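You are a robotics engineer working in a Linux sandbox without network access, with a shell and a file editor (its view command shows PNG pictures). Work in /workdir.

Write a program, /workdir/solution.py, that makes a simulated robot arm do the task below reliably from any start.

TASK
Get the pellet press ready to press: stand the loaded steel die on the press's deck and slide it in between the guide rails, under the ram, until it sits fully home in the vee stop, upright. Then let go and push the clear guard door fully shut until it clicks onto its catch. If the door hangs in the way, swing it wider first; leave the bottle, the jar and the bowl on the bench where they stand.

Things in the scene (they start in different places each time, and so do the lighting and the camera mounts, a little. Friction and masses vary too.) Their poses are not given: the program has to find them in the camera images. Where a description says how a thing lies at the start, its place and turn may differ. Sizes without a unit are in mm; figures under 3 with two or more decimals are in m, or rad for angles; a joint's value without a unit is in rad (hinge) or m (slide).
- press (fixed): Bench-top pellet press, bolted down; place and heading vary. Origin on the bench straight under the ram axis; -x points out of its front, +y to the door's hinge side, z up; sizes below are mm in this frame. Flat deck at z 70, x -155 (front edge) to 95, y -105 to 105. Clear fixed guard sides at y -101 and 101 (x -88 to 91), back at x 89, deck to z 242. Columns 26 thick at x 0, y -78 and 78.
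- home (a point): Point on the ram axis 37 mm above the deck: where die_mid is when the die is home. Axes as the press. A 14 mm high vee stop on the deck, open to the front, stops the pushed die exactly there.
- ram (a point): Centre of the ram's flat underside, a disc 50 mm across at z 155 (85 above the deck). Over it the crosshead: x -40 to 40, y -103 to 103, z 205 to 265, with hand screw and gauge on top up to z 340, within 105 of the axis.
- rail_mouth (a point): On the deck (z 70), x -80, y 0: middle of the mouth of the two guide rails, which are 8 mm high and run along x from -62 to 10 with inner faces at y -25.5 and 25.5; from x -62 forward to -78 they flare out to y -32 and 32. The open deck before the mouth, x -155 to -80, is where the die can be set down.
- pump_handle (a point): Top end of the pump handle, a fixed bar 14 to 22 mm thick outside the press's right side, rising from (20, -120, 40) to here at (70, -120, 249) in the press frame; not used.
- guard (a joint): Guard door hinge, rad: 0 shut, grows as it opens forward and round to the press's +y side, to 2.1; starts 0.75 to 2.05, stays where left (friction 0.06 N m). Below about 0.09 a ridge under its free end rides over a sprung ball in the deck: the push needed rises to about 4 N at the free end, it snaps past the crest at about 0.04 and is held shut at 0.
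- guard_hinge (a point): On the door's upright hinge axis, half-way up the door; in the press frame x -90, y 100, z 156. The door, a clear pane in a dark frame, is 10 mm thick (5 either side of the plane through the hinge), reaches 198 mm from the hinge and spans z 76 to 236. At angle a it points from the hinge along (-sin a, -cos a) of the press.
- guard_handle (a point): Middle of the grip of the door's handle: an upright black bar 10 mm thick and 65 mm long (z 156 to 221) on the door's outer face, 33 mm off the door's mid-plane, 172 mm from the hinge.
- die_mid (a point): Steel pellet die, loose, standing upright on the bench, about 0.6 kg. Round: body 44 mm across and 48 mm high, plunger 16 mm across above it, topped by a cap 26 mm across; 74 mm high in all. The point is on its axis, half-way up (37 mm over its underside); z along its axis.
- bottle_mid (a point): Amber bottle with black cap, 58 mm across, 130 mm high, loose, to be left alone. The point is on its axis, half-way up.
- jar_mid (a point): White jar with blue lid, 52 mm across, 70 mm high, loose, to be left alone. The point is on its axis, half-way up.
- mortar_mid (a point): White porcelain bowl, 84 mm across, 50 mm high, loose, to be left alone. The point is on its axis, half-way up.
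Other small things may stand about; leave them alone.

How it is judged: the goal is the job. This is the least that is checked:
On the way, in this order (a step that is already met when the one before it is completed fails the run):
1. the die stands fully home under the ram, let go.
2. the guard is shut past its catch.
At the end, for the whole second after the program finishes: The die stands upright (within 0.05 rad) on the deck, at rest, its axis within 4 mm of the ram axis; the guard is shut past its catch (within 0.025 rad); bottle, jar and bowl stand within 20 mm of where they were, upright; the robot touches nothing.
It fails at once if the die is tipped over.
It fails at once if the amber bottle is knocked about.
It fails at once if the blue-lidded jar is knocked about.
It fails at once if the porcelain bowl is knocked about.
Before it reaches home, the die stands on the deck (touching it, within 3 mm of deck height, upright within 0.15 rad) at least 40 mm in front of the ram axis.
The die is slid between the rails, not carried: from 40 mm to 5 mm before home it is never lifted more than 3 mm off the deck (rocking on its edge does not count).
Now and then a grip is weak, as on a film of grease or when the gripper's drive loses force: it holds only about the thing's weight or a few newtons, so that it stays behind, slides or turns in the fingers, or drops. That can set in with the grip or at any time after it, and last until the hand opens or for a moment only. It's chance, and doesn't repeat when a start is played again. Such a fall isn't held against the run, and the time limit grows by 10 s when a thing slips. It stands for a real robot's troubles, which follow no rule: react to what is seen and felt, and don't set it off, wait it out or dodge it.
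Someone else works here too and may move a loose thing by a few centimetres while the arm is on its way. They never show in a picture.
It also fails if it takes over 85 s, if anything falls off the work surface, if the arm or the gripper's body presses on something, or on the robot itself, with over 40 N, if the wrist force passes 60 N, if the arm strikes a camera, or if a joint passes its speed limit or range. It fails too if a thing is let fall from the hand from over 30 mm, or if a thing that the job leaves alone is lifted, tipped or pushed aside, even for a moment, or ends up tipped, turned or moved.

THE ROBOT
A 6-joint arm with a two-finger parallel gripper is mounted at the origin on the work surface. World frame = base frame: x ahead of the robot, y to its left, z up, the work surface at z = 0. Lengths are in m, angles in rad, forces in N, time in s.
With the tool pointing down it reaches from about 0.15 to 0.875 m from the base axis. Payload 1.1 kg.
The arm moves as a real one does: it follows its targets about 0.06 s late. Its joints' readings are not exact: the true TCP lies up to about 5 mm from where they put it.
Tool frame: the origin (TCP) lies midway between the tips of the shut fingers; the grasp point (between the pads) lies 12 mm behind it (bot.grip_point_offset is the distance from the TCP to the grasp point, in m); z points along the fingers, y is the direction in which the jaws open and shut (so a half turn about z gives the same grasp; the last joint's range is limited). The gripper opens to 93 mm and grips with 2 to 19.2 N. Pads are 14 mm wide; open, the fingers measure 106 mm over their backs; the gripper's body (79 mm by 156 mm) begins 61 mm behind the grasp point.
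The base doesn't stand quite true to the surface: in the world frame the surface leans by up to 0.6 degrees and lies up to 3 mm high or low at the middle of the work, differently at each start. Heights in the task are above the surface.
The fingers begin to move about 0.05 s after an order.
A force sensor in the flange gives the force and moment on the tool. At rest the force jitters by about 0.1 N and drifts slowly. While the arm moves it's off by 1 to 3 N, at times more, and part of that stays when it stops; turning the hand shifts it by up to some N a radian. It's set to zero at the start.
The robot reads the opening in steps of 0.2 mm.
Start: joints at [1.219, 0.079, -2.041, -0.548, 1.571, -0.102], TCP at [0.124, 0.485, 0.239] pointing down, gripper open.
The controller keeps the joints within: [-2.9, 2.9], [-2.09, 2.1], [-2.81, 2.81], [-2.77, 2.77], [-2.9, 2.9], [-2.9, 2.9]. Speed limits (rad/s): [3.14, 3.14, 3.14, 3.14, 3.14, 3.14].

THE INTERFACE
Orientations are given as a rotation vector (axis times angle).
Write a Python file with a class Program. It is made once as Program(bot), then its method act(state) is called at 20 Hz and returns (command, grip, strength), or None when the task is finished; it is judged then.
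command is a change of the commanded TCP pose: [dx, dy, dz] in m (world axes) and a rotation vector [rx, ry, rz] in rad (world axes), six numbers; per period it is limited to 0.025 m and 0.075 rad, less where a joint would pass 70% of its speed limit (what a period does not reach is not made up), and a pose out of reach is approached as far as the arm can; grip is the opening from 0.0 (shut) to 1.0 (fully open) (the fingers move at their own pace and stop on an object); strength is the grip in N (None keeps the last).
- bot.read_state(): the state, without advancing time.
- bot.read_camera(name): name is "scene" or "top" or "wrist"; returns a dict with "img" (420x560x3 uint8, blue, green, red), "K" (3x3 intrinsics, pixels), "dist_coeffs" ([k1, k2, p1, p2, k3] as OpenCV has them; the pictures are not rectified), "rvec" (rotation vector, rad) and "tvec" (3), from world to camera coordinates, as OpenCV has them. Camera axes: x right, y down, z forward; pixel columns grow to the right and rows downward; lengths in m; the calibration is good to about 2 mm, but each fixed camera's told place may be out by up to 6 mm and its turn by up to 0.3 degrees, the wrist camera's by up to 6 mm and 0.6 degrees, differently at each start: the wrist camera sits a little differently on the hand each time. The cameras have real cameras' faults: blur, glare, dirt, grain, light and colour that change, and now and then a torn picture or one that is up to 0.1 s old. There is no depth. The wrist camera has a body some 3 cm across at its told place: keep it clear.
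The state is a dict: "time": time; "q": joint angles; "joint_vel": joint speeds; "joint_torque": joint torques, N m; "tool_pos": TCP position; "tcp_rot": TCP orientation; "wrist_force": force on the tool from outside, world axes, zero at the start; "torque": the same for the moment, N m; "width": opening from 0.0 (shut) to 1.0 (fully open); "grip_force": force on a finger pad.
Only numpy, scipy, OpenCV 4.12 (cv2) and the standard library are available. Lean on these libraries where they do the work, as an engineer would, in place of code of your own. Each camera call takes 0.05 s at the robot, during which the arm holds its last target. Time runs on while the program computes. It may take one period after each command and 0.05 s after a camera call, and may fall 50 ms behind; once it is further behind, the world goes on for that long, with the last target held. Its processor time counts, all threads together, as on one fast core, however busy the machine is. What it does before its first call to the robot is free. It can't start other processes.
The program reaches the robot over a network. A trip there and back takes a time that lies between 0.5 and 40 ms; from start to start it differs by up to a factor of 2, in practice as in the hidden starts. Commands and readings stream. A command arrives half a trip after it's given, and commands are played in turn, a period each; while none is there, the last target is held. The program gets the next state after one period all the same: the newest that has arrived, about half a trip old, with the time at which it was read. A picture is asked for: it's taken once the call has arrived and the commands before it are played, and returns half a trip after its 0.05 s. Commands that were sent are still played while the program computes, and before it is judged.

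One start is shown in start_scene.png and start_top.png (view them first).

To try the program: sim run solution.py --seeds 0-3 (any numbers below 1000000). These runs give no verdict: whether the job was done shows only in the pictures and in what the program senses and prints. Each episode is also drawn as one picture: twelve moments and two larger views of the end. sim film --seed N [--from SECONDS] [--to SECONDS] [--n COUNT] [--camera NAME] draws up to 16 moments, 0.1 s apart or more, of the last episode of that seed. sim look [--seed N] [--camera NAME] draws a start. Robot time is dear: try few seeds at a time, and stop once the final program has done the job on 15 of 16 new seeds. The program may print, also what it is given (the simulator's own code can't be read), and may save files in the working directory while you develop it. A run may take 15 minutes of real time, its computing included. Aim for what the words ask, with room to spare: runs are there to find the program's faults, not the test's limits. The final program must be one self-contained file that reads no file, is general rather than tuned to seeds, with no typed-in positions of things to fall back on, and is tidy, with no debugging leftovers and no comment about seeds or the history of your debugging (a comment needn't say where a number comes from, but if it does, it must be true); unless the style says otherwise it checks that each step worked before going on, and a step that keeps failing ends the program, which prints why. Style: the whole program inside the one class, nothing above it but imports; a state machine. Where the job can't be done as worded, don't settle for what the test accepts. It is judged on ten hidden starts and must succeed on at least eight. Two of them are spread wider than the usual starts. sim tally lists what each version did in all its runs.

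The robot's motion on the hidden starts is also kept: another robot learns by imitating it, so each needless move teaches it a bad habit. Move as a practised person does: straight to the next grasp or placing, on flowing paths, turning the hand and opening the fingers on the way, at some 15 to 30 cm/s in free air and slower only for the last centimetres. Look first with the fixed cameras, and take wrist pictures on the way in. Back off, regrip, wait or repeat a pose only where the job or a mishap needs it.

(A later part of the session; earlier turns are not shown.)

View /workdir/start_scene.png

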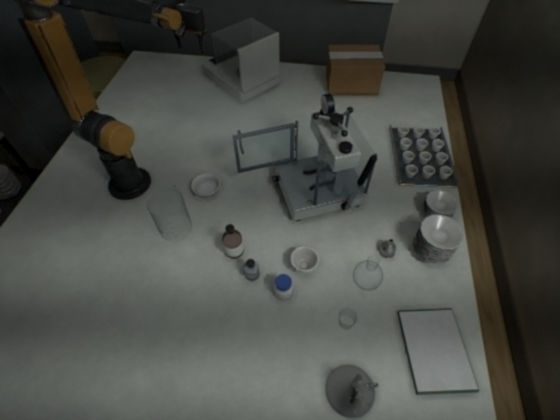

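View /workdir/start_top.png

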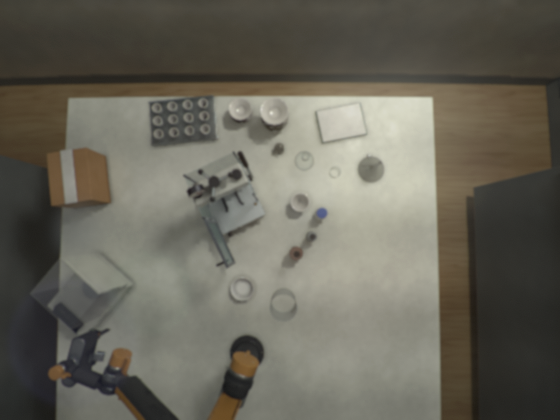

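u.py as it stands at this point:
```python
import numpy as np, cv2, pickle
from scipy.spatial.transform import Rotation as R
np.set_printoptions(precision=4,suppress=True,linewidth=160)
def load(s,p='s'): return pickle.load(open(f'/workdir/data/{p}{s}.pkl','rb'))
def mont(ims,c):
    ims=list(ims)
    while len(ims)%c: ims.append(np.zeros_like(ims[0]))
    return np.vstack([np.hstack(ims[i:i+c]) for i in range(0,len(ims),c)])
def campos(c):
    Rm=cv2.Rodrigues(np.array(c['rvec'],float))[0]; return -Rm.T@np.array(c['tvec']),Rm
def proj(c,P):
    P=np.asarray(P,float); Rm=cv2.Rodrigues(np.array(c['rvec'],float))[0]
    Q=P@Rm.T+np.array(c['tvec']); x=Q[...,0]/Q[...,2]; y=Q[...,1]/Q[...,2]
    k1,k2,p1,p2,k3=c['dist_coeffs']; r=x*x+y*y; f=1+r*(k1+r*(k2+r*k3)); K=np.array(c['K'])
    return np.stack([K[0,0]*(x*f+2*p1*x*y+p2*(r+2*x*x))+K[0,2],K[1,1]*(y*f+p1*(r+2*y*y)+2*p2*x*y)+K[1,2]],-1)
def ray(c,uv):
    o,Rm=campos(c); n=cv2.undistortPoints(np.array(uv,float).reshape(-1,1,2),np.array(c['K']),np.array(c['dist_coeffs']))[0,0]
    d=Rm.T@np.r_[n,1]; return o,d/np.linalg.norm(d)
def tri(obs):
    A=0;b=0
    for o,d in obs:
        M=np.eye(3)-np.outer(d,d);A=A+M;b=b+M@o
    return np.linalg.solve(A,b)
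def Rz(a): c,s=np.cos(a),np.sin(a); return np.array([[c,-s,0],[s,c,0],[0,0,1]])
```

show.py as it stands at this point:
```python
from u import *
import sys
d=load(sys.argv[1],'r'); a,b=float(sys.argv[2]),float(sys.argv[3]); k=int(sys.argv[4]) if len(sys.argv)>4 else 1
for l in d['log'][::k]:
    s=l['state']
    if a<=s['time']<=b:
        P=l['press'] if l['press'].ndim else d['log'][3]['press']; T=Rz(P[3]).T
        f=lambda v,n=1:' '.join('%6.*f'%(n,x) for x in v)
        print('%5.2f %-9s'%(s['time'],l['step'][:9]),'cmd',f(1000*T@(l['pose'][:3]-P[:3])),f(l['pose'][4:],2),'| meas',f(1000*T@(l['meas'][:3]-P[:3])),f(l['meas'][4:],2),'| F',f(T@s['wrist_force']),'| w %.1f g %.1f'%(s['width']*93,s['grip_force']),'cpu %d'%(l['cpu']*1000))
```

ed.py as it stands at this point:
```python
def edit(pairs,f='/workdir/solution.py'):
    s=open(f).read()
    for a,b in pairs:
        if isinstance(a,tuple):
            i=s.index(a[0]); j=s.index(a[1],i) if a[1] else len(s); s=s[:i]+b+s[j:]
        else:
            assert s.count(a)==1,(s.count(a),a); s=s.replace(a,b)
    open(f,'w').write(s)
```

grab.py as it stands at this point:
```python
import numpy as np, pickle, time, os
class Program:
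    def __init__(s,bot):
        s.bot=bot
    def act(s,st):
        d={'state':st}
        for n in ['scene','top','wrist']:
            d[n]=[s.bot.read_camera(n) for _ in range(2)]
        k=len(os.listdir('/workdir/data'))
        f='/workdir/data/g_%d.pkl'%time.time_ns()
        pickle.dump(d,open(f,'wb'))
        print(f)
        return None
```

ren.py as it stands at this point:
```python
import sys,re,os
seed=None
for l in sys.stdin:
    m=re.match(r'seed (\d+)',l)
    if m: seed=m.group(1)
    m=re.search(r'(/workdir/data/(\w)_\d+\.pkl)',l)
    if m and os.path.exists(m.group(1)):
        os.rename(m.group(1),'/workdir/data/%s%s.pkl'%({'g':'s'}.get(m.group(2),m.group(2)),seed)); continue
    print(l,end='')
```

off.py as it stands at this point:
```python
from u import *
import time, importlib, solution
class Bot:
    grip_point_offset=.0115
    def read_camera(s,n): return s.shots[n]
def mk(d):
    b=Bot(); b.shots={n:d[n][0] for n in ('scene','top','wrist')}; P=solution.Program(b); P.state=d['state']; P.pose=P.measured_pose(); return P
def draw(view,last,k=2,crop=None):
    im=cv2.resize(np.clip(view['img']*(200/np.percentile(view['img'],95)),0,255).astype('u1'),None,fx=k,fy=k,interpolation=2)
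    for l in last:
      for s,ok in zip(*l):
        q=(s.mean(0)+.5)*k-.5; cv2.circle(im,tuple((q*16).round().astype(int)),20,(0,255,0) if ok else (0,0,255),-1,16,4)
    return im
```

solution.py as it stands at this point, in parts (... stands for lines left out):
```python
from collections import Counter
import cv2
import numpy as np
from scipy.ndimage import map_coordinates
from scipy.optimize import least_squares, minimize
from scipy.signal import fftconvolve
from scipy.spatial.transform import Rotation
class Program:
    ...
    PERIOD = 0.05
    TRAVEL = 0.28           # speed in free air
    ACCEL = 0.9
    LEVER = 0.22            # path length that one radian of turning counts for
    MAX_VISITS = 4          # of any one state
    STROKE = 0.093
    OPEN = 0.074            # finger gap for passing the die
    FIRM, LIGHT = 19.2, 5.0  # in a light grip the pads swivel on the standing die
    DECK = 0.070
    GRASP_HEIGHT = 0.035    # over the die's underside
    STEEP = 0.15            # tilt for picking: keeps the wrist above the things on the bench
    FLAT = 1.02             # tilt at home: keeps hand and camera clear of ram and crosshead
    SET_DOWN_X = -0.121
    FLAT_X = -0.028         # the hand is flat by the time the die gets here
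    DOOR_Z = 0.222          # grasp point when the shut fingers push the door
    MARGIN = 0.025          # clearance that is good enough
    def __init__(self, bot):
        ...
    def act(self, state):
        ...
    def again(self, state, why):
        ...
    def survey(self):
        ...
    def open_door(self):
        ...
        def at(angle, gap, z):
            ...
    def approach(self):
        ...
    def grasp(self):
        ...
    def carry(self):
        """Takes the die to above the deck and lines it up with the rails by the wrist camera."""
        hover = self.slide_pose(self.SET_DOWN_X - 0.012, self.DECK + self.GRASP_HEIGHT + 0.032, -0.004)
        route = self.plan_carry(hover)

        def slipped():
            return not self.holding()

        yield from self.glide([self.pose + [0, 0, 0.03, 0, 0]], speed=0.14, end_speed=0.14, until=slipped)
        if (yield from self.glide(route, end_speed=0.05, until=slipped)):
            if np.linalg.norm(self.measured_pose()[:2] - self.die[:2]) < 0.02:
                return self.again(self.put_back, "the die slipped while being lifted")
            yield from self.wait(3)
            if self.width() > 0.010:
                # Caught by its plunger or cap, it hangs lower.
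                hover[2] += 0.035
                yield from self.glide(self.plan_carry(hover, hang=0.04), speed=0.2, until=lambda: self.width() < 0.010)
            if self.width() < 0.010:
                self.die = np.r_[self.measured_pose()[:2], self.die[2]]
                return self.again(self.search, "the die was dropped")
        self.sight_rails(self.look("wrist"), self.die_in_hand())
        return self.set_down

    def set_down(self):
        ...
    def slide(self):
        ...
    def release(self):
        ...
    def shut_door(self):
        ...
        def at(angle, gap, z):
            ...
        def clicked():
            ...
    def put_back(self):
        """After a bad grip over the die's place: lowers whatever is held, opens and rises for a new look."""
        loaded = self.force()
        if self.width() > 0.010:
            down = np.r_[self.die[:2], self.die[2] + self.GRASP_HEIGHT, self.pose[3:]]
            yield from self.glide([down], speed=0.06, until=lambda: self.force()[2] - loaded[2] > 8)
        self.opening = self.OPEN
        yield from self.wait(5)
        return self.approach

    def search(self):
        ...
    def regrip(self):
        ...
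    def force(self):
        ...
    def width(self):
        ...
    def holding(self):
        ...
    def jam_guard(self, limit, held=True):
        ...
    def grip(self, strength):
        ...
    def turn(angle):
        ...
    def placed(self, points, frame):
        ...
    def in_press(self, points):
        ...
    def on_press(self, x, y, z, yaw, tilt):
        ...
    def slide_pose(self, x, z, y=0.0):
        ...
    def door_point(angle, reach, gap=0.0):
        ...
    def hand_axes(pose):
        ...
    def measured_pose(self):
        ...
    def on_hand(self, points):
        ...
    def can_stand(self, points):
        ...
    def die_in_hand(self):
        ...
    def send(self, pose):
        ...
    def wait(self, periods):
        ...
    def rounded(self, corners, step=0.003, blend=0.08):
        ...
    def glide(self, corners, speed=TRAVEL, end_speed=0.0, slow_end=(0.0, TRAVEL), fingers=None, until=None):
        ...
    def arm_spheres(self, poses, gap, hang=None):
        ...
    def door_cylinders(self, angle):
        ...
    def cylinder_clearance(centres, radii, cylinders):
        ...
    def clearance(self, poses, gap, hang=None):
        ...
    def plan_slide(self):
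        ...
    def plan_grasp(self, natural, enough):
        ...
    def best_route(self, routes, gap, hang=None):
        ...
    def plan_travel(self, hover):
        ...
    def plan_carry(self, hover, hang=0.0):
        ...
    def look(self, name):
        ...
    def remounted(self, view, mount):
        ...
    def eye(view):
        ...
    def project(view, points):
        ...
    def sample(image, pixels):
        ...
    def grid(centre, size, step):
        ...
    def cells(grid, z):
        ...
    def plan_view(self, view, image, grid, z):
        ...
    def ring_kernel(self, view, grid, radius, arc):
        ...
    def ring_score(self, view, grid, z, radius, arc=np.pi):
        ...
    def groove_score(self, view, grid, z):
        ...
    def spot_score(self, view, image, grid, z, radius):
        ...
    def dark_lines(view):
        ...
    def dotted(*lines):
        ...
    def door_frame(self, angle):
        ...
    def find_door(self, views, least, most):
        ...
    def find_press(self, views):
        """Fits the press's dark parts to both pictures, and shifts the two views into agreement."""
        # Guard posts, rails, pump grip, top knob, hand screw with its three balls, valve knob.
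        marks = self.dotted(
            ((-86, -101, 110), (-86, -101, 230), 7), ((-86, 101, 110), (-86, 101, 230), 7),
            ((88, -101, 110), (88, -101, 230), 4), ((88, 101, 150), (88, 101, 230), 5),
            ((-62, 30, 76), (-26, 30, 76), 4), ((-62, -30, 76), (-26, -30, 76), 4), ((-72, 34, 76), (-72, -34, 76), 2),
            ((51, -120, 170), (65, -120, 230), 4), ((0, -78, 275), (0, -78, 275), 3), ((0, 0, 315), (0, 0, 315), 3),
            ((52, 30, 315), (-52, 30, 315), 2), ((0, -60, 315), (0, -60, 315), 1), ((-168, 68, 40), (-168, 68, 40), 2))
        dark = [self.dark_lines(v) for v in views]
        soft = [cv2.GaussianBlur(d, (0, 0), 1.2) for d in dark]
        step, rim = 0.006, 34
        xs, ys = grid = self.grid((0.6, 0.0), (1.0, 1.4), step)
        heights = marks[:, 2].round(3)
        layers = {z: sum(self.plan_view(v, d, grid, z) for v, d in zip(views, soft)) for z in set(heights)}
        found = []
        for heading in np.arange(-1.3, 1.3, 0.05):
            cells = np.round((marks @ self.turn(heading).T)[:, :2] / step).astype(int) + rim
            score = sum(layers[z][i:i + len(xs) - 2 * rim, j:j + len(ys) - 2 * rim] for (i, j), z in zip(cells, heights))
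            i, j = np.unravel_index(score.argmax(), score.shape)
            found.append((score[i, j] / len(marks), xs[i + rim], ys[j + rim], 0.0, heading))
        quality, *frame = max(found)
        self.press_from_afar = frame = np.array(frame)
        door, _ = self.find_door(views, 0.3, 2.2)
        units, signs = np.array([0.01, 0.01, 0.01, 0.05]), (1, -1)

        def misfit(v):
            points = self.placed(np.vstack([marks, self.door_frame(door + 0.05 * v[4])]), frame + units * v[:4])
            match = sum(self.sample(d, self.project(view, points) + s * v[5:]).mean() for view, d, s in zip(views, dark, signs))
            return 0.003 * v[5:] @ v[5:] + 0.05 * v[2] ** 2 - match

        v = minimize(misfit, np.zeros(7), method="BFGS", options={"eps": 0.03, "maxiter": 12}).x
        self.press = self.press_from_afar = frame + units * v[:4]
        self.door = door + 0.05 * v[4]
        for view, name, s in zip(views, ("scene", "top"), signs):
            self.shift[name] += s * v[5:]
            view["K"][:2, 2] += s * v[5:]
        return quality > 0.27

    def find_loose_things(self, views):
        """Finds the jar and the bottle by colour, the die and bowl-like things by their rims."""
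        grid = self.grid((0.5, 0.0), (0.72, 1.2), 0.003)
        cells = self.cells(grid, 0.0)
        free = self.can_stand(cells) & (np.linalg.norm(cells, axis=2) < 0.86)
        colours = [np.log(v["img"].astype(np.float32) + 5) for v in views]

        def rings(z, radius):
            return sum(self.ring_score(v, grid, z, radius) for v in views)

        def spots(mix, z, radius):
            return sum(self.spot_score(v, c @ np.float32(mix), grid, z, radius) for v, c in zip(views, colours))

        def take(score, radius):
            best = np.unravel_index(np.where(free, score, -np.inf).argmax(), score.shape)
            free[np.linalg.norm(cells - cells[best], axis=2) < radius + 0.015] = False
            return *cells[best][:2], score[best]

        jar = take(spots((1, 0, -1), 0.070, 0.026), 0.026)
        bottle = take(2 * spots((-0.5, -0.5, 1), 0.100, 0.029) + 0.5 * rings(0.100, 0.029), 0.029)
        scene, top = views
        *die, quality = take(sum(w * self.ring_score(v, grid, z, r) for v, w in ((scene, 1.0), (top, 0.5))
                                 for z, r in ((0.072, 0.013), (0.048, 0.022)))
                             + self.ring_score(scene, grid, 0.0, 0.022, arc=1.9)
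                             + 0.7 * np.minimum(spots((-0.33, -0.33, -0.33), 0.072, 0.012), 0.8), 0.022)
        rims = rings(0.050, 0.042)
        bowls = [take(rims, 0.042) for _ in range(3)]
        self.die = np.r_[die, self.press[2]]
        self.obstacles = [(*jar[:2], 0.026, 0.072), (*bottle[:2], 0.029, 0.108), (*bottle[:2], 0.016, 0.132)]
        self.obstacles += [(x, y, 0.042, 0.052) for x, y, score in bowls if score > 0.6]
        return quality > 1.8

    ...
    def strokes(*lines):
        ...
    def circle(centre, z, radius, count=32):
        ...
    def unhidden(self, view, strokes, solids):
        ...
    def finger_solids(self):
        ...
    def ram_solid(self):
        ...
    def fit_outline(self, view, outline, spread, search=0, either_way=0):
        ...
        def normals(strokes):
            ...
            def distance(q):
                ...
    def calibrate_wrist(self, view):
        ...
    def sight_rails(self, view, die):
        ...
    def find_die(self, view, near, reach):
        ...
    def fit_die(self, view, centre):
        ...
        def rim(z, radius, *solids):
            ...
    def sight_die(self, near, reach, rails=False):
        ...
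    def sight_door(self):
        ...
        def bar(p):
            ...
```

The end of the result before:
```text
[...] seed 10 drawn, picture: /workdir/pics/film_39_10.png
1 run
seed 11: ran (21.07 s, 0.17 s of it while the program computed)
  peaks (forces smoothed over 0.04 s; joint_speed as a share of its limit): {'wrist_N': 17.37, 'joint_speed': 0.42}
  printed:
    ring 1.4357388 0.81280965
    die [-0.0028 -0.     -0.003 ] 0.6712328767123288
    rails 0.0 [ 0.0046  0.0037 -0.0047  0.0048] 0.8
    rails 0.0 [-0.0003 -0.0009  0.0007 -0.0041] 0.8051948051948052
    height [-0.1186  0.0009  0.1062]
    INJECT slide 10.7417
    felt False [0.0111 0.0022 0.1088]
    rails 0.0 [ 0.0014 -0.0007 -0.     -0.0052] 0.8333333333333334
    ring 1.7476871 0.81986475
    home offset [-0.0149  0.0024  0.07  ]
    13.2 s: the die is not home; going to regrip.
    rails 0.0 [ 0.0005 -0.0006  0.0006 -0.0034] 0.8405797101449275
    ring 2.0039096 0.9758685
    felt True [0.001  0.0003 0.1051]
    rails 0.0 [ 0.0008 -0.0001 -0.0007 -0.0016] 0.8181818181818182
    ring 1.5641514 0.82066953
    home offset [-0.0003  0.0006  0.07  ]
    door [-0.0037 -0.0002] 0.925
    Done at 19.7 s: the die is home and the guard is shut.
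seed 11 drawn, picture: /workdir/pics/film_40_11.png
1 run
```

```bash
cd /workdir; python3 - <<'E'
from u import *
ims=[]
for s in (4,10):
    d=load(s,'r'); ims.append([p for p in d['pics'] if p['step']=='search'][0]['shot']['img'])
cv2.imwrite('a.png',mont(ims,2))
E
python3 show.py 4 5.5 6.2; python3 show.py 10 7.1 8; python3 show.py 2 4.7 7.5
```

View /workdir/a.png

View /workdir/pics/film_38_4.png

```text
 5.53 carry     cmd -233.1 -251.2  145.7   0.15 | meas -239.7 -279.7  141.9   0.15 | F    0.0    2.7   -6.4 | w 43.5 g 19.2 cpu 1
 5.58 carry     cmd -230.1 -237.6  146.3   0.15 | meas -236.8 -266.3  144.5   0.15 | F    0.9    4.6   -3.7 | w 43.5 g 19.2 cpu 0
 5.63 carry     cmd -227.1 -224.0  146.5   0.15 | meas -233.9 -252.3  145.8   0.15 | F    0.8    4.2   -4.7 | w 43.5 g 19.2 cpu 0
 5.68 carry     cmd -224.1 -210.4  146.7   0.15 | meas -230.9 -238.3  146.2   0.15 | F    0.7    3.9   -4.4 | w 43.5 g 19.2 cpu 0
 5.73 carry     cmd -221.2 -196.8  146.8   0.15 | meas -228.0 -224.5  146.2   0.15 | F    1.4    2.9   -4.4 | w 43.5 g 19.2 cpu 0
 5.78 carry     cmd -218.2 -183.1  147.0   0.15 | meas -224.9 -210.8  146.4   0.15 | F    0.2    3.2   -3.2 | w 43.8 g 2.0 cpu 0
 5.83 carry     cmd -215.1 -169.5  147.1   0.15 | meas -221.8 -197.2  146.5   0.15 | F   -0.0    2.6   -4.1 | w 43.8 g 2.0 cpu 0
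 5.88 carry     cmd -215.1 -169.5  147.1   0.15 | meas -218.4 -183.7  147.1   0.15 | F   -1.2    3.1   -0.6 | w 33.8 g 0.0 cpu 0
 5.93 carry     cmd -215.1 -169.5  147.1   0.15 | meas -215.4 -171.3  147.5   0.15 | F    0.5    6.6   -0.6 | w 18.8 g 0.0 cpu 0
 5.98 carry     cmd -215.1 -169.5  147.1   0.15 | meas -214.2 -167.7  148.1   0.15 | F    0.9    4.7    0.0 | w 6.6 g 0.0 cpu 0
 6.03 search    cmd -215.1 -169.5  149.4   0.15 | meas -214.3 -168.1  148.2   0.15 | F    0.9    3.8   -0.5 | w 2.3 g 0.0 cpu 0
 6.08 search    cmd -215.1 -169.5  153.9   0.15 | meas -214.5 -168.8  148.3   0.15 | F    0.6    3.8   -0.8 | w 0.9 g 0.0 cpu 1
 6.13 search    cmd -215.1 -169.5  160.6   0.15 | meas -215.4 -169.0  149.4   0.15 | F    0.3    4.4   -1.8 | w 7.3 g 0.0 cpu 1
 6.18 search    cmd -215.1 -169.5  169.6   0.15 | meas -216.1 -169.1  152.9   0.15 | F    0.1    3.9   -1.3 | w 19.0 g 0.0 cpu 0
 7.10 carry     cmd -183.8 -160.5  147.7   0.15 | meas -177.6 -188.9  146.1   0.15 | F    1.3    1.4   -7.2 | w 43.5 g 19.2 cpu 0
 7.15 carry     cmd -186.4 -146.7  147.6   0.15 | meas -181.3 -174.9  147.2   0.15 | F    2.9    1.1   -8.1 | w 43.5 g 19.2 cpu 0
 7.20 carry     cmd -188.0 -132.8  147.4   0.15 | meas -184.8 -161.0  147.2   0.15 | F    1.4    0.5   -7.8 | w 43.5 g 19.2 cpu 0
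 7.25 carry     cmd -188.2 -118.8  147.1   0.15 | meas -187.7 -147.2  146.8   0.15 | F    1.5   -0.5   -7.8 | w 43.5 g 19.2 cpu 0
 7.30 carry     cmd -187.1 -104.9  146.5   0.15 | meas -189.4 -133.2  146.3   0.15 | F    0.6    0.1   -7.8 | w 43.5 g 19.2 cpu 0
 7.35 carry     cmd -187.1 -104.9  146.5   0.15 | meas -188.3 -119.6  147.7   0.15 | F    1.1    1.0    0.5 | w 47.4 g 0.0 cpu 0
 7.40 carry     cmd -187.1 -104.9  146.5   0.15 | meas -186.3 -107.2  148.7   0.16 | F    2.1    5.3    0.7 | w 49.0 g 0.0 cpu 0
 7.45 carry     cmd -187.1 -104.9  146.5   0.15 | meas -185.8 -103.2  148.8   0.16 | F    2.0    2.7   -0.1 | w 49.6 g 0.0 cpu 0
 7.50 carry     cmd -187.1 -104.9  148.8   0.15 | meas -185.9 -103.5  148.8   0.16 | F    1.7    1.4    0.4 | w 49.9 g 0.0 cpu 14
 7.55 carry     cmd -187.1 -104.9  153.3   0.15 | meas -186.0 -104.2  148.8   0.16 | F    1.9    0.9   -0.1 | w 49.9 g 0.0 cpu 0
 7.60 carry     cmd -187.1 -104.9  160.0   0.15 | meas -187.0 -104.4  149.3   0.15 | F    1.8    1.1   -0.7 | w 43.5 g 0.0 cpu 0
 7.65 carry     cmd -187.3 -104.9  169.0   0.15 | meas -187.9 -104.4  152.2   0.15 | F    2.1    1.3   -1.3 | w 31.7 g 0.0 cpu 1
 7.70 carry     cmd -189.6 -104.7  175.7   0.15 | meas -188.1 -104.5  158.6   0.15 | F    2.1    0.8   -0.7 | w 17.9 g 0.0 cpu 0
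 7.75 search    cmd -189.6 -104.7  178.0   0.15 | meas -188.2 -104.6  167.4   0.15 | F    2.9    0.2    0.6 | w 6.6 g 0.0 cpu 0
 7.80 search    cmd -189.6 -104.7  182.5   0.15 | meas -188.9 -104.8  175.8   0.15 | F    1.7    1.8    1.1 | w 2.3 g 0.0 cpu 0
 7.85 search    cmd -189.6 -104.7  187.0   0.15 | meas -189.2 -104.8  180.6   0.16 | F    1.8    1.3    0.5 | w 8.6 g 0.0 cpu 0
 7.90 search    cmd -189.6 -104.7  188.0   0.15 | meas -189.8 -104.6  183.6   0.15 | F    1.6    1.2   -1.2 | w 20.6 g 0.0 cpu 0
 7.95 search    cmd -189.6 -104.7  189.2   0.15 | meas -189.8 -104.6  187.2   0.15 | F    1.4    1.2    0.5 | w 34.5 g 0.0 cpu 3
 8.00 search    cmd -189.6 -104.7  189.3   0.15 | meas -189.3 -104.8  189.6   0.15 | F    1.6    0.7    0.1 | w 49.0 g 0.0 cpu 0
 4.73 carry     cmd -196.4 -243.1   34.9   0.15 | meas -195.9 -242.8   34.2   0.15 | F   -1.9   -1.1   -0.1 | w 43.5 g 19.2 cpu 17
 4.78 carry     cmd -196.4 -243.1   39.4   0.15 | meas -195.9 -242.8   34.2   0.15 | F   -1.2   -1.4   -0.3 | w 44.0 g 2.0 cpu 0
 4.83 carry     cmd -196.4 -243.1   46.1   0.15 | meas -196.2 -242.6   35.0   0.15 | F   -1.3   -0.7   -0.8 | w 44.4 g 0.0 cpu 0
 4.88 carry     cmd -196.4 -243.1   53.1   0.15 | meas -196.4 -242.5   38.6   0.15 | F   -1.2   -1.5   -0.7 | w 44.7 g 0.0 cpu 0
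 4.93 carry     cmd -196.4 -243.1   60.1   0.15 | meas -196.3 -242.5   45.0   0.15 | F   -2.4   -1.0   -1.1 | w 44.7 g 0.0 cpu 1
 4.98 carry     cmd -196.4 -243.1   69.4   0.15 | meas -195.9 -242.7   52.7   0.15 | F   -2.1   -1.5   -2.3 | w 44.9 g 0.0 cpu 0
 5.03 carry     cmd -196.4 -243.1   80.9   0.15 | meas -195.7 -242.9   60.5   0.15 | F   -2.9   -0.8   -1.9 | w 44.9 g 0.0 cpu 0
 5.08 carry     cmd -196.4 -243.1   94.6   0.15 | meas -195.9 -242.7   69.2   0.15 | F   -1.6   -1.0   -2.6 | w 44.9 g 0.0 cpu 0
 5.13 carry     cmd -196.4 -242.9  106.4   0.15 | meas -196.3 -242.5   80.0   0.15 | F   -2.3   -1.9   -1.5 | w 44.9 g 0.0 cpu 0
 5.18 carry     cmd -196.4 -241.1  115.7   0.15 | meas -196.8 -242.2   92.8   0.15 | F   -2.1   -1.5   -1.7 | w 44.9 g 0.0 cpu 0
 5.23 put_back  cmd -196.4 -241.2  113.5   0.15 | meas -196.5 -242.3  106.0   0.15 | F   -1.6   -1.0   -0.3 | w 38.3 g 0.0 cpu 0
 5.28 put_back  cmd -196.4 -241.2  110.5   0.15 | meas -195.5 -242.0  116.6   0.16 | F   -2.0   -0.7    2.7 | w 26.5 g 0.0 cpu 0
 5.33 put_back  cmd -196.4 -241.3  107.5   0.15 | meas -194.6 -242.2  119.0   0.16 | F   -1.8   -0.9    0.9 | w 12.7 g 0.0 cpu 0
 5.38 put_back  cmd -196.4 -241.4  104.5   0.15 | meas -194.8 -242.0  115.3   0.16 | F   -2.0   -0.5   -0.5 | w 4.5 g 0.0 cpu 0
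 5.43 put_back  cmd -196.4 -241.4  101.5   0.15 | meas -195.5 -241.6  110.0   0.16 | F   -2.1   -0.4    0.2 | w 1.6 g 0.0 cpu 0
 5.48 put_back  cmd -196.4 -241.5   98.5   0.15 | meas -196.1 -241.3  105.2   0.15 | F   -2.3   -0.2   -0.4 | w 0.5 g 0.0 cpu 0
 5.53 put_back  cmd -196.4 -241.6   95.5   0.15 | meas -196.4 -241.1  101.4   0.15 | F   -2.7   -0.7    0.1 | w 0.5 g 0.0 cpu 0
 5.58 put_back  cmd -196.4 -241.7   92.5   0.15 | meas -196.4 -241.1   98.2   0.15 | F   -2.8   -0.1    0.7 | w 0.5 g 0.0 cpu 0
 5.63 put_back  cmd -196.4 -241.7   89.5   0.15 | meas -196.4 -241.1   95.3   0.15 | F   -2.2   -0.9    0.3 | w 0.5 g 0.0 cpu 0
 5.68 put_back  cmd -196.4 -241.8   86.5   0.15 | meas -196.3 -241.2   92.4   0.15 | F   -1.4   -1.5   -0.1 | w 0.5 g 0.0 cpu 1
 5.73 put_back  cmd -196.4 -241.9   83.5   0.15 | meas -196.3 -241.2   89.6   0.15 | F   -1.5   -1.4    0.4 | w 0.5 g 0.0 cpu 0
 5.78 put_back  cmd -196.4 -241.9   80.5   0.15 | meas -196.2 -241.2   86.7   0.15 | F   -2.0   -0.6    0.9 | w 0.5 g 0.0 cpu 1
 5.83 put_back  cmd -196.4 -242.0   77.5   0.15 | meas -196.2 -241.3   83.8   0.15 | F   -1.8   -0.8    0.5 | w 0.5 g 0.0 cpu 0
 5.88 put_back  cmd -196.4 -242.1   74.5   0.15 | meas -196.2 -241.3   80.9   0.15 | F   -1.4   -1.8    0.1 | w 0.5 g 0.0 cpu 0
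 5.93 put_back  cmd -196.4 -242.1   74.5   0.15 | meas -194.8 -242.0   79.8   0.16 | F   -5.5   -0.0   18.3 | w 0.5 g 9.4 cpu 0
 5.98 put_back  cmd -196.4 -242.1   74.5   0.15 | meas -193.0 -243.0   79.7   0.17 | F   -6.3    1.3   23.9 | w 0.5 g 12.0 cpu 0
 6.03 put_back  cmd -196.4 -242.1   74.5   0.15 | meas -192.7 -244.4   79.9   0.17 | F   -3.2   -5.2   16.3 | w 6.8 g 8.0 cpu 0
 6.08 put_back  cmd -196.4 -242.1   74.5   0.15 | meas -192.4 -244.5   80.1   0.17 | F   -3.6   -4.6   16.8 | w 18.6 g 8.7 cpu 0
 6.13 put_back  cmd -196.4 -242.1   74.5   0.15 | meas -191.7 -244.3   80.5   0.17 | F   -2.9   -3.1   19.6 | w 32.6 g 9.6 cpu 0
 6.18 approach  cmd -196.4 -242.1   76.7   0.15 | meas -191.6 -243.7   80.4   0.17 | F   -2.9   -0.7   16.5 | w 47.2 g 8.0 cpu 6
 6.23 approach  cmd -196.4 -242.1   81.2   0.15 | meas -192.2 -243.2   79.7   0.17 | F   -1.8   -0.5   10.8 | w 61.7 g 5.3 cpu 0
 6.28 approach  cmd -196.4 -242.1   88.0   0.15 | meas -194.2 -242.2   78.8   0.16 | F   -1.7   -1.1    2.3 | w 69.6 g 1.5 cpu 0
 6.33 approach  cmd -196.4 -242.1   97.0   0.15 | meas -196.5 -241.3   80.0   0.15 | F   -1.8   -0.6   -1.9 | w 72.5 g 0.0 cpu 0
 6.38 approach  cmd -196.4 -242.2  103.6   0.15 | meas -197.4 -240.8   85.2   0.15 | F   -2.1   -0.8   -1.8 | w 73.5 g 0.0 cpu 1
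 6.43 approach  cmd -196.4 -243.1  107.6   0.15 | meas -197.8 -240.5   93.2   0.15 | F   -1.6   -1.0   -0.6 | w 73.9 g 0.0 cpu 0
 6.48 grasp     cmd -196.0 -243.5  101.4   0.15 | meas -197.3 -240.8  101.4   0.15 | F   -1.6   -0.2    1.0 | w 73.9 g 0.0 cpu 63
 6.59 grasp     cmd -195.5 -244.0   94.4   0.15 | meas -195.8 -241.9  108.2   0.15 | F   -2.2   -0.8    0.9 | w 73.9 g 0.0 cpu 0
 6.64 grasp     cmd -195.0 -244.5   87.5   0.15 | meas -195.0 -242.5  104.3   0.16 | F   -2.5   -1.2    0.7 | w 73.9 g 0.0 cpu 0
 6.69 grasp     cmd -194.5 -245.0   80.5   0.15 | meas -194.9 -242.8   96.7   0.15 | F   -1.7   -1.0   -0.8 | w 73.9 g 0.0 cpu 0
 6.74 grasp     cmd -194.1 -245.4   73.5   0.15 | meas -195.0 -243.0   88.4   0.15 | F   -0.6   -0.9   -0.2 | w 73.9 g 0.0 cpu 0
 6.79 grasp     cmd -193.8 -245.7   66.5   0.15 | meas -195.0 -243.3   80.6   0.15 | F   -1.0   -0.2   -0.3 | w 73.9 g 0.0 cpu 0
 6.84 grasp     cmd -193.6 -245.9   59.5   0.15 | meas -194.7 -243.7   73.3   0.15 | F   -1.0   -0.7    0.5 | w 73.9 g 0.0 cpu 1
 6.89 grasp     cmd -193.5 -246.1   52.5   0.15 | meas -194.3 -244.0   66.3   0.15 | F   -1.3   -1.2    1.2 | w 73.9 g 0.0 cpu 2
 6.94 grasp     cmd -193.5 -246.1   45.5   0.15 | meas -194.1 -244.3   59.3   0.15 | F   -1.4   -0.5    0.8 | w 73.9 g 0.0 cpu 0
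 6.99 grasp     cmd -193.5 -246.1   38.5   0.15 | meas -194.0 -244.4   52.3   0.15 | F   -1.8   -1.7    0.5 | w 73.9 g 0.0 cpu 1
 7.04 grasp     cmd -193.5 -246.1   33.9   0.15 | meas -193.9 -244.5   45.3   0.15 | F   -1.8   -0.5   -0.0 | w 73.9 g 0.0 cpu 0
 7.09 grasp     cmd -193.5 -246.1   32.2   0.15 | meas -194.1 -244.4   38.4   0.15 | F   -1.8   -1.0   -0.3 | w 73.9 g 0.0 cpu 0
 7.14 grasp     cmd -193.5 -246.1   30.8   0.15 | meas -194.6 -244.1   32.8   0.15 | F   -0.4   -0.8   -0.2 | w 73.9 g 0.0 cpu 0
 7.19 grasp     cmd -193.5 -246.1   30.2   0.15 | meas -194.8 -244.0   30.2   0.15 | F   -1.7   -0.9   -0.3 | w 73.9 g 0.0 cpu 0
 7.24 grasp     cmd -193.5 -246.1   30.2   0.15 | meas -194.3 -244.4   29.8   0.15 | F   -2.1   -1.3    0.2 | w 73.9 g 0.0 cpu 1
 7.29 grasp     cmd -193.5 -246.1   30.2   0.15 | meas -193.8 -244.8   30.1   0.15 | F   -2.5   -1.2    0.4 | w 73.9 g 0.0 cpu 0
 7.34 grasp     cmd -193.5 -246.1   30.2   0.15 | meas -193.6 -245.0   30.3   0.15 | F   -2.8   -0.8   -0.2 | w 67.6 g 0.0 cpu 0
 7.39 grasp     cmd -193.5 -246.1   30.2   0.15 | meas -193.5 -245.1   30.3   0.15 | F   -2.5   -0.7    0.1 | w 55.8 g 0.0 cpu 0
 7.44 grasp     cmd -193.5 -246.1   30.2   0.15 | meas -193.6 -245.6   30.4   0.15 | F   -0.8   -0.2   -3.0 | w 43.5 g 19.3 cpu 0
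 7.49 carry     cmd -193.5 -246.1   32.5   0.15 | meas -193.4 -245.1   30.4   0.15 | F   -2.0   -0.6   -2.0 | w 43.5 g 19.2 cpu 42
```

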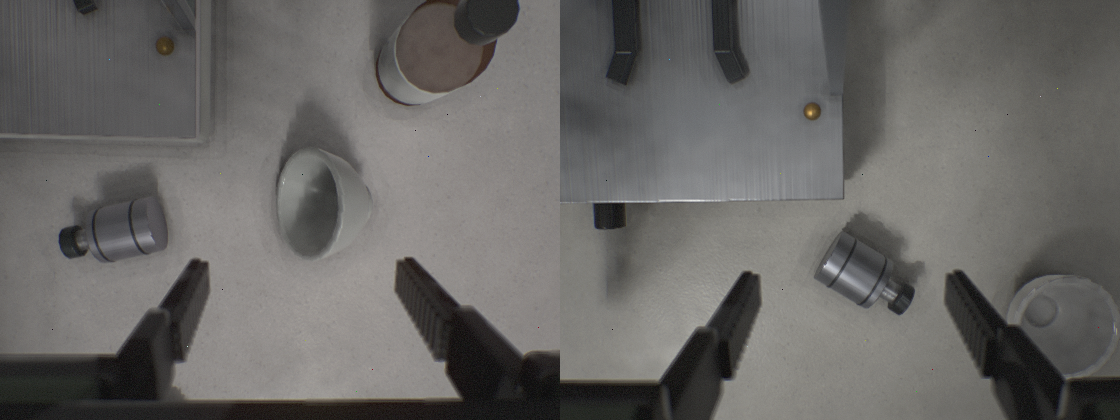

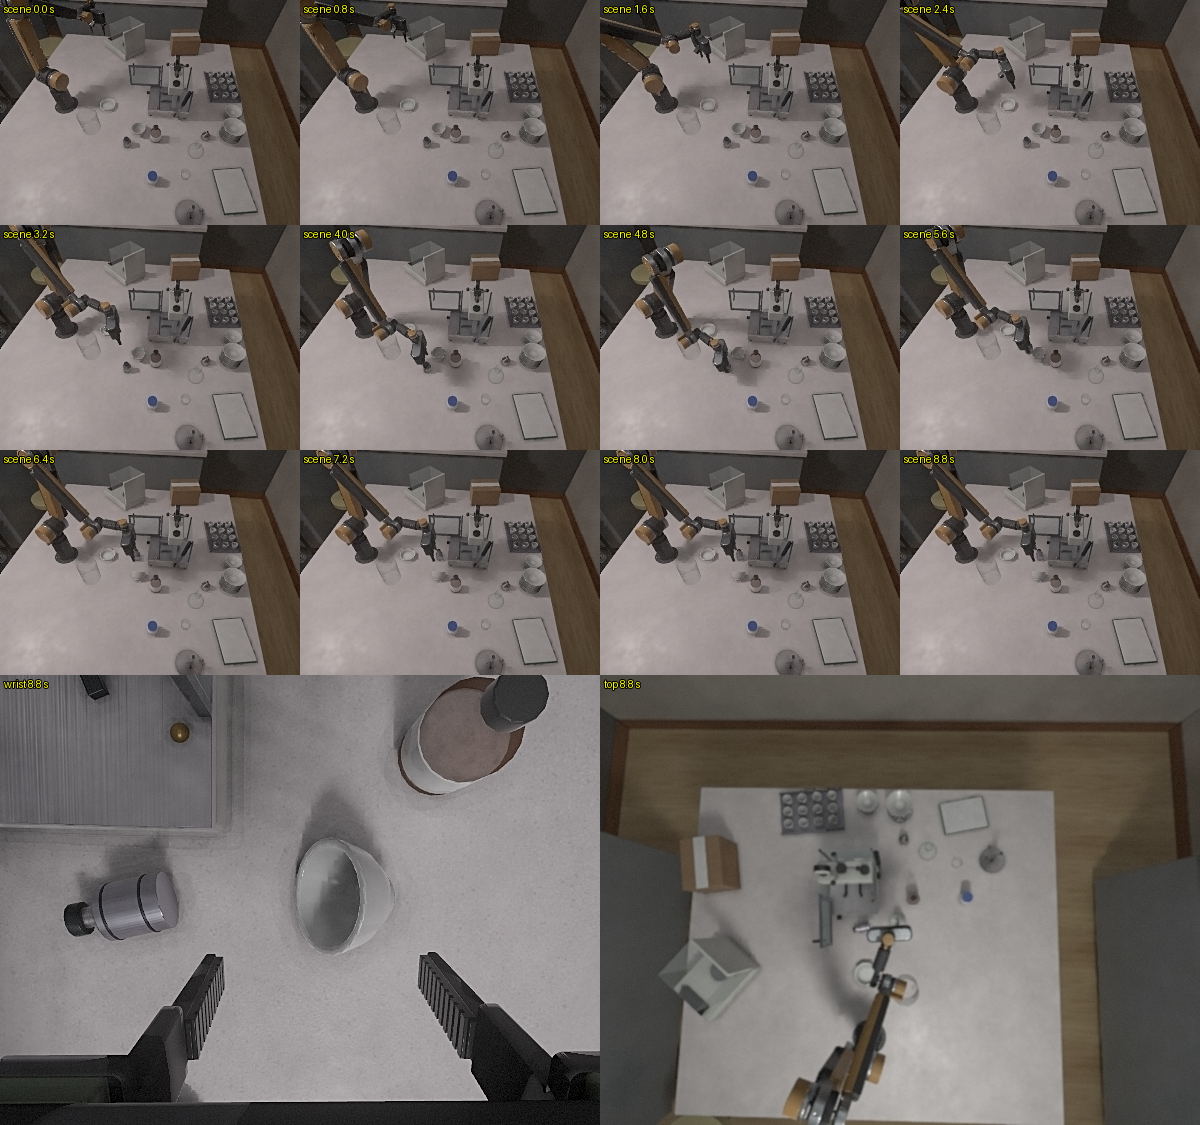

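```bash
cd /workdir; cat > e7.py <<'E'
from ed import edit
edit([
("""            if np.linalg.norm(self.measured_pose()[:2] - self.die[:2]) < 0.02:
                return self.again(self.put_back, "the die slipped while being lifted")
            yield from self.wait(3)
""","""            yield from self.wait(4)
            if np.linalg.norm(self.pose[:2] - self.die[:2]) < 0.02:
                return self.again(self.put_back, "the die slipped while being lifted")
"""),
("yield from self.glide([down], speed=0.06, until=lambda: self.force()[2] - loaded[2] > 8)","yield from self.glide([down], speed=0.04, until=lambda: self.force()[2] - loaded[2] > 7 or self.width() < 0.010)"),
])
E
python3 e7.py; sim run grab.py --seeds 24-55 | python3 ren.py | tail -1
cat > t8.py <<'E'
from off import *
import io,contextlib,re
src=open('solution.py').read().replace("        rims = rings(0.050","        self.q2=(quality,take(dsc,0.001)[2] if 0 else np.where(free,dsc,0).max())\n        rims = rings(0.050").replace("*die, quality = take(sum(","*die, quality = take(dsc:=sum(").replace("return quality > 0.27","self.q1=quality; return quality > 0.27")
exec(src,solution.__dict__)
ims=[]
for s in range(24,56):
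    P=mk(load(s)); V=[P.look('scene'),P.look('top')]; P.find_press(V); P.find_loose_things(V); b=io.StringIO()
    with contextlib.redirect_stdout(b): P.calibrate_wrist(P.look('wrist')); P.plan_slide(); g,room=P.plan_grasp(P.press[3],.022)
    print(s,P.press.round(2),'q %.2f door %.2f need %.2f yaw %.2f'%(P.q1,P.door,P.door_needed,P.slide_yaw),P.die[:2].round(2),'%.2f/%.2f'%P.q2,'mount',b.getvalue().split('\n')[0].split()[-1][:4],'room %.3f yaw %.1f'%(room,g[3]-P.press[3]))
    im=V[0]['img'].copy()
    for x,y,r,z in P.obstacles: cv2.polylines(im,[P.project(V[0],P.circle(np.array([x,y,0]),z,r)).round().astype('i4')],True,(0,255,255))
    cv2.polylines(im,[P.project(V[0],P.circle(P.die,.074,.013)).round().astype('i4')],True,(0,0,255))
    for q in P.project(V[0],P.placed(P.door_frame(P.door),P.press)): cv2.circle(im,tuple(q.round().astype(int)),0,(0,0,255))
    ims.append(im[85:355,165:405])
cv2.imwrite('a.png',mont(ims,8))
for px,py,h in [(.65,.05,0),(.6,.05,0),(.6,.05,.6),(.6,.15,-.25),(.56,.08,.2),(.76,.15,.6)]:
    P.press=np.array([px,py,0,h]);P.slide_yaw=0;o=[]
    for x in np.linspace(-.121,0,12):
        c,r=P.arm_spheres(P.slide_pose(x,.103)[None],.07); w1=c[0,-3]; w2=P.slide_pose(x,.103)[:3]-.19*P.hand_axes(P.slide_pose(x,.103))[:,2]
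        R1=np.sqrt(w1[0]**2+w1[1]**2-.051**2);R2=np.sqrt(w2[0]**2+w2[1]**2-.051**2); dz=w1[2]-.2402; D=np.hypot(R1,dz)
        q3=-np.arccos((D*D-.3953**2-.373**2)/(2*.3953*.373)); q2=np.arctan2(R1,dz)-np.arctan2(.373*np.sin(-q3),.3953+.373*np.cos(q3)); o.append((q2,q3,np.arctan2(R2-R1,w2[2]-w1[2])-q2+q3))
    print(px,py,h,np.min(o,0),np.max(o,0))
E
python3 t8.py
```

View /workdir/a.png

```text
32 run
24 [ 0.66  0.08 -0.01  0.23] q 0.57 door 1.49 need 1.54 yaw 0.00 [ 0.63 -0.32] 2.95/1.51 mount 0.95 room 0.023 yaw -1.7
25 [ 0.66  0.03 -0.    0.16] q 0.46 door 0.77 need 1.54 yaw 0.00 [ 0.47 -0.47] 3.56/2.05 mount 0.96 room 0.074 yaw 0.0
26 [ 0.67  0.06 -0.    0.32] q 0.59 door 1.82 need 1.58 yaw 0.00 [ 0.47 -0.43] 3.16/1.80 mount 0.81 room 0.076 yaw 0.0
27 [0.69 0.06 0.   0.13] q 0.59 door 1.96 need 1.54 yaw 0.00 [ 0.49 -0.27] 3.25/1.69 mount 0.96 room 0.020 yaw 0.7
28 [ 0.69  0.11 -0.    0.01] q 0.63 door 0.81 need 1.54 yaw 0.00 [ 0.42 -0.26] 3.42/1.51 mount 0.95 room 0.025 yaw 0.1
29 [ 0.65  0.07 -0.    0.12] q 0.43 door 0.91 need 1.54 yaw 0.00 [ 0.47 -0.19] 2.89/1.72 mount 0.90 room 0.070 yaw 0.0
30 [ 0.66  0.07 -0.    0.25] q 0.51 door 1.74 need 1.54 yaw 0.00 [ 0.57 -0.12] 3.49/1.51 mount 0.95 room 0.024 yaw 1.4
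31 [0.69 0.05 0.   0.21] q 0.51 door 1.64 need 1.54 yaw 0.00 [ 0.46 -0.31] 2.86/1.94 mount 0.95 room 0.023 yaw 0.6
32 [ 0.65  0.09 -0.    0.15] q 0.45 door 1.66 need 1.54 yaw 0.00 [ 0.41 -0.41] 3.26/1.88 mount 0.92 room 0.098 yaw 0.0
33 [ 0.67  0.08 -0.    0.11] q 0.62 door 1.53 need 1.54 yaw 0.00 [ 0.53 -0.31] 2.78/1.96 mount 0.77 room 0.024 yaw 0.1
34 [0.65 0.11 0.   0.29] q 0.61 door 1.37 need 1.54 yaw 0.00 [ 0.36 -0.27] 3.62/1.53 mount 1.0 room 0.085 yaw 0.0
35 [ 0.67  0.07 -0.    0.43] q 0.57 door 0.88 need 1.66 yaw 0.00 [ 0.59 -0.25] 3.27/2.06 mount 0.93 room 0.039 yaw 0.0
36 [ 0.66  0.07 -0.    0.16] q 0.56 door 1.64 need 1.54 yaw 0.00 [ 0.42 -0.39] 3.44/2.34 mount 0.96 room 0.086 yaw 0.0
37 [ 0.69  0.09 -0.    0.32] q 0.54 door 1.16 need 1.54 yaw 0.00 [ 0.42 -0.31] 2.65/1.83 mount 0.98 room 0.026 yaw -1.1
38 [ 0.67  0.06 -0.    0.26] q 0.41 door 1.93 need 1.54 yaw 0.00 [ 0.61 -0.19] 3.19/1.56 mount 0.96 room 0.032 yaw 0.0
39 [ 0.68  0.08 -0.    0.13] q 0.47 door 1.50 need 1.54 yaw 0.00 [ 0.66 -0.24] 3.26/2.24 mount 0.87 room 0.036 yaw 0.0
40 [ 0.69  0.09 -0.    0.03] q 0.45 door 1.69 need 1.54 yaw 0.00 [ 0.42 -0.36] 2.70/1.82 mount 0.96 room 0.049 yaw 0.0
41 [ 0.7   0.1  -0.    0.37] q 0.58 door 1.86 need 1.56 yaw 0.00 [ 0.55 -0.27] 3.32/1.63 mount 0.93 room 0.023 yaw 0.1
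42 [ 0.69  0.07 -0.    0.31] q 0.61 door 0.88 need 1.54 yaw 0.00 [ 0.47 -0.31] 3.53/1.75 mount 0.96 room 0.022 yaw 0.6
43 [0.69 0.05 0.   0.38] q 0.63 door 1.53 need 1.64 yaw 0.00 [ 0.5  -0.17] 2.94/1.69 mount 0.95 room 0.059 yaw 0.0
44 [ 0.66  0.06 -0.    0.44] q 0.44 door 0.96 need 1.68 yaw 0.00 [ 0.54 -0.26] 2.85/2.12 mount 0.80 room 0.017 yaw 1.4
45 [0.68 0.09 0.   0.36] q 0.43 door 1.41 need 1.58 yaw 0.00 [ 0.57 -0.29] 3.24/2.01 mount 1.0 room 0.022 yaw 0.0
46 [ 0.7   0.04 -0.    0.29] q 0.63 door 1.99 need 1.56 yaw 0.00 [ 0.47 -0.31] 3.17/1.73 mount 0.89 room 0.055 yaw 0.0
47 [ 0.68  0.11 -0.    0.04] q 0.55 door 2.01 need 1.54 yaw 0.00 [ 0.58 -0.26] 3.05/1.92 mount 0.81 room 0.025 yaw 0.2
48 [ 0.67  0.08 -0.    0.3 ] q 0.52 door 1.60 need 1.54 yaw 0.00 [ 0.57 -0.3 ] 2.89/1.43 mount 0.84 room 0.021 yaw -0.9
49 [0.67 0.09 0.   0.28] q 0.60 door 1.61 need 1.54 yaw 0.00 [ 0.51 -0.47] 3.52/2.08 mount 0.83 room 0.056 yaw 0.0
50 [0.69 0.1  0.   0.43] q 0.67 door 1.05 need 1.62 yaw 0.00 [ 0.43 -0.17] 3.47/1.56 mount 0.92 room 0.080 yaw 0.0
51 [ 0.69  0.07 -0.    0.1 ] q 0.51 door 1.79 need 1.54 yaw 0.00 [ 0.5  -0.36] 2.83/1.86 mount 0.96 room -0.007 yaw 0.0
52 [ 0.68  0.08  0.   -0.02] q 0.58 door 1.46 need 1.54 yaw 0.00 [ 0.53 -0.34] 3.39/1.77 mount 1.0 room 0.033 yaw 0.0
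53 [0.65 0.1  0.   0.39] q 0.55 door 0.84 need 1.58 yaw 0.00 [ 0.7  -0.12] 3.49/1.80 mount 1.0 room 0.023 yaw 0.0
54 [ 0.67  0.08 -0.    0.27] q 0.60 door 0.88 need 1.54 yaw 0.00 [ 0.48 -0.24] 2.61/1.77 mount 1.0 room 0.025 yaw -0.8
55 [ 0.69  0.11 -0.    0.1 ] q 0.59 door 1.41 need 1.54 yaw 0.00 [ 0.39 -0.25] 2.81/1.97 mount 0.96 room 0.080 yaw 0.0
0.65 0.05 0 [ 0.4552 -2.2085 -2.4538] [ 1.0335 -1.9167 -1.2161]
0.6 0.05 0 [ 0.3814 -2.3522 -2.5826] [ 1.0157 -2.0599 -1.2863]
0.6 0.05 0.6 [ 0.3982 -2.2909 -2.3377] [ 0.9748 -2.0579 -1.1903]
0.6 0.15 -0.25 [ 0.4297 -2.239  -2.3972] [ 1.0091 -1.9752 -1.2024]
0.56 0.08 0.2 [ 0.3259 -2.457  -2.6766] [ 1.016  -2.1644 -1.3315]
0.76 0.15 0.6 [ 0.6645 -1.7876 -2.0378] [ 1.1293 -1.5033 -0.9715]
```

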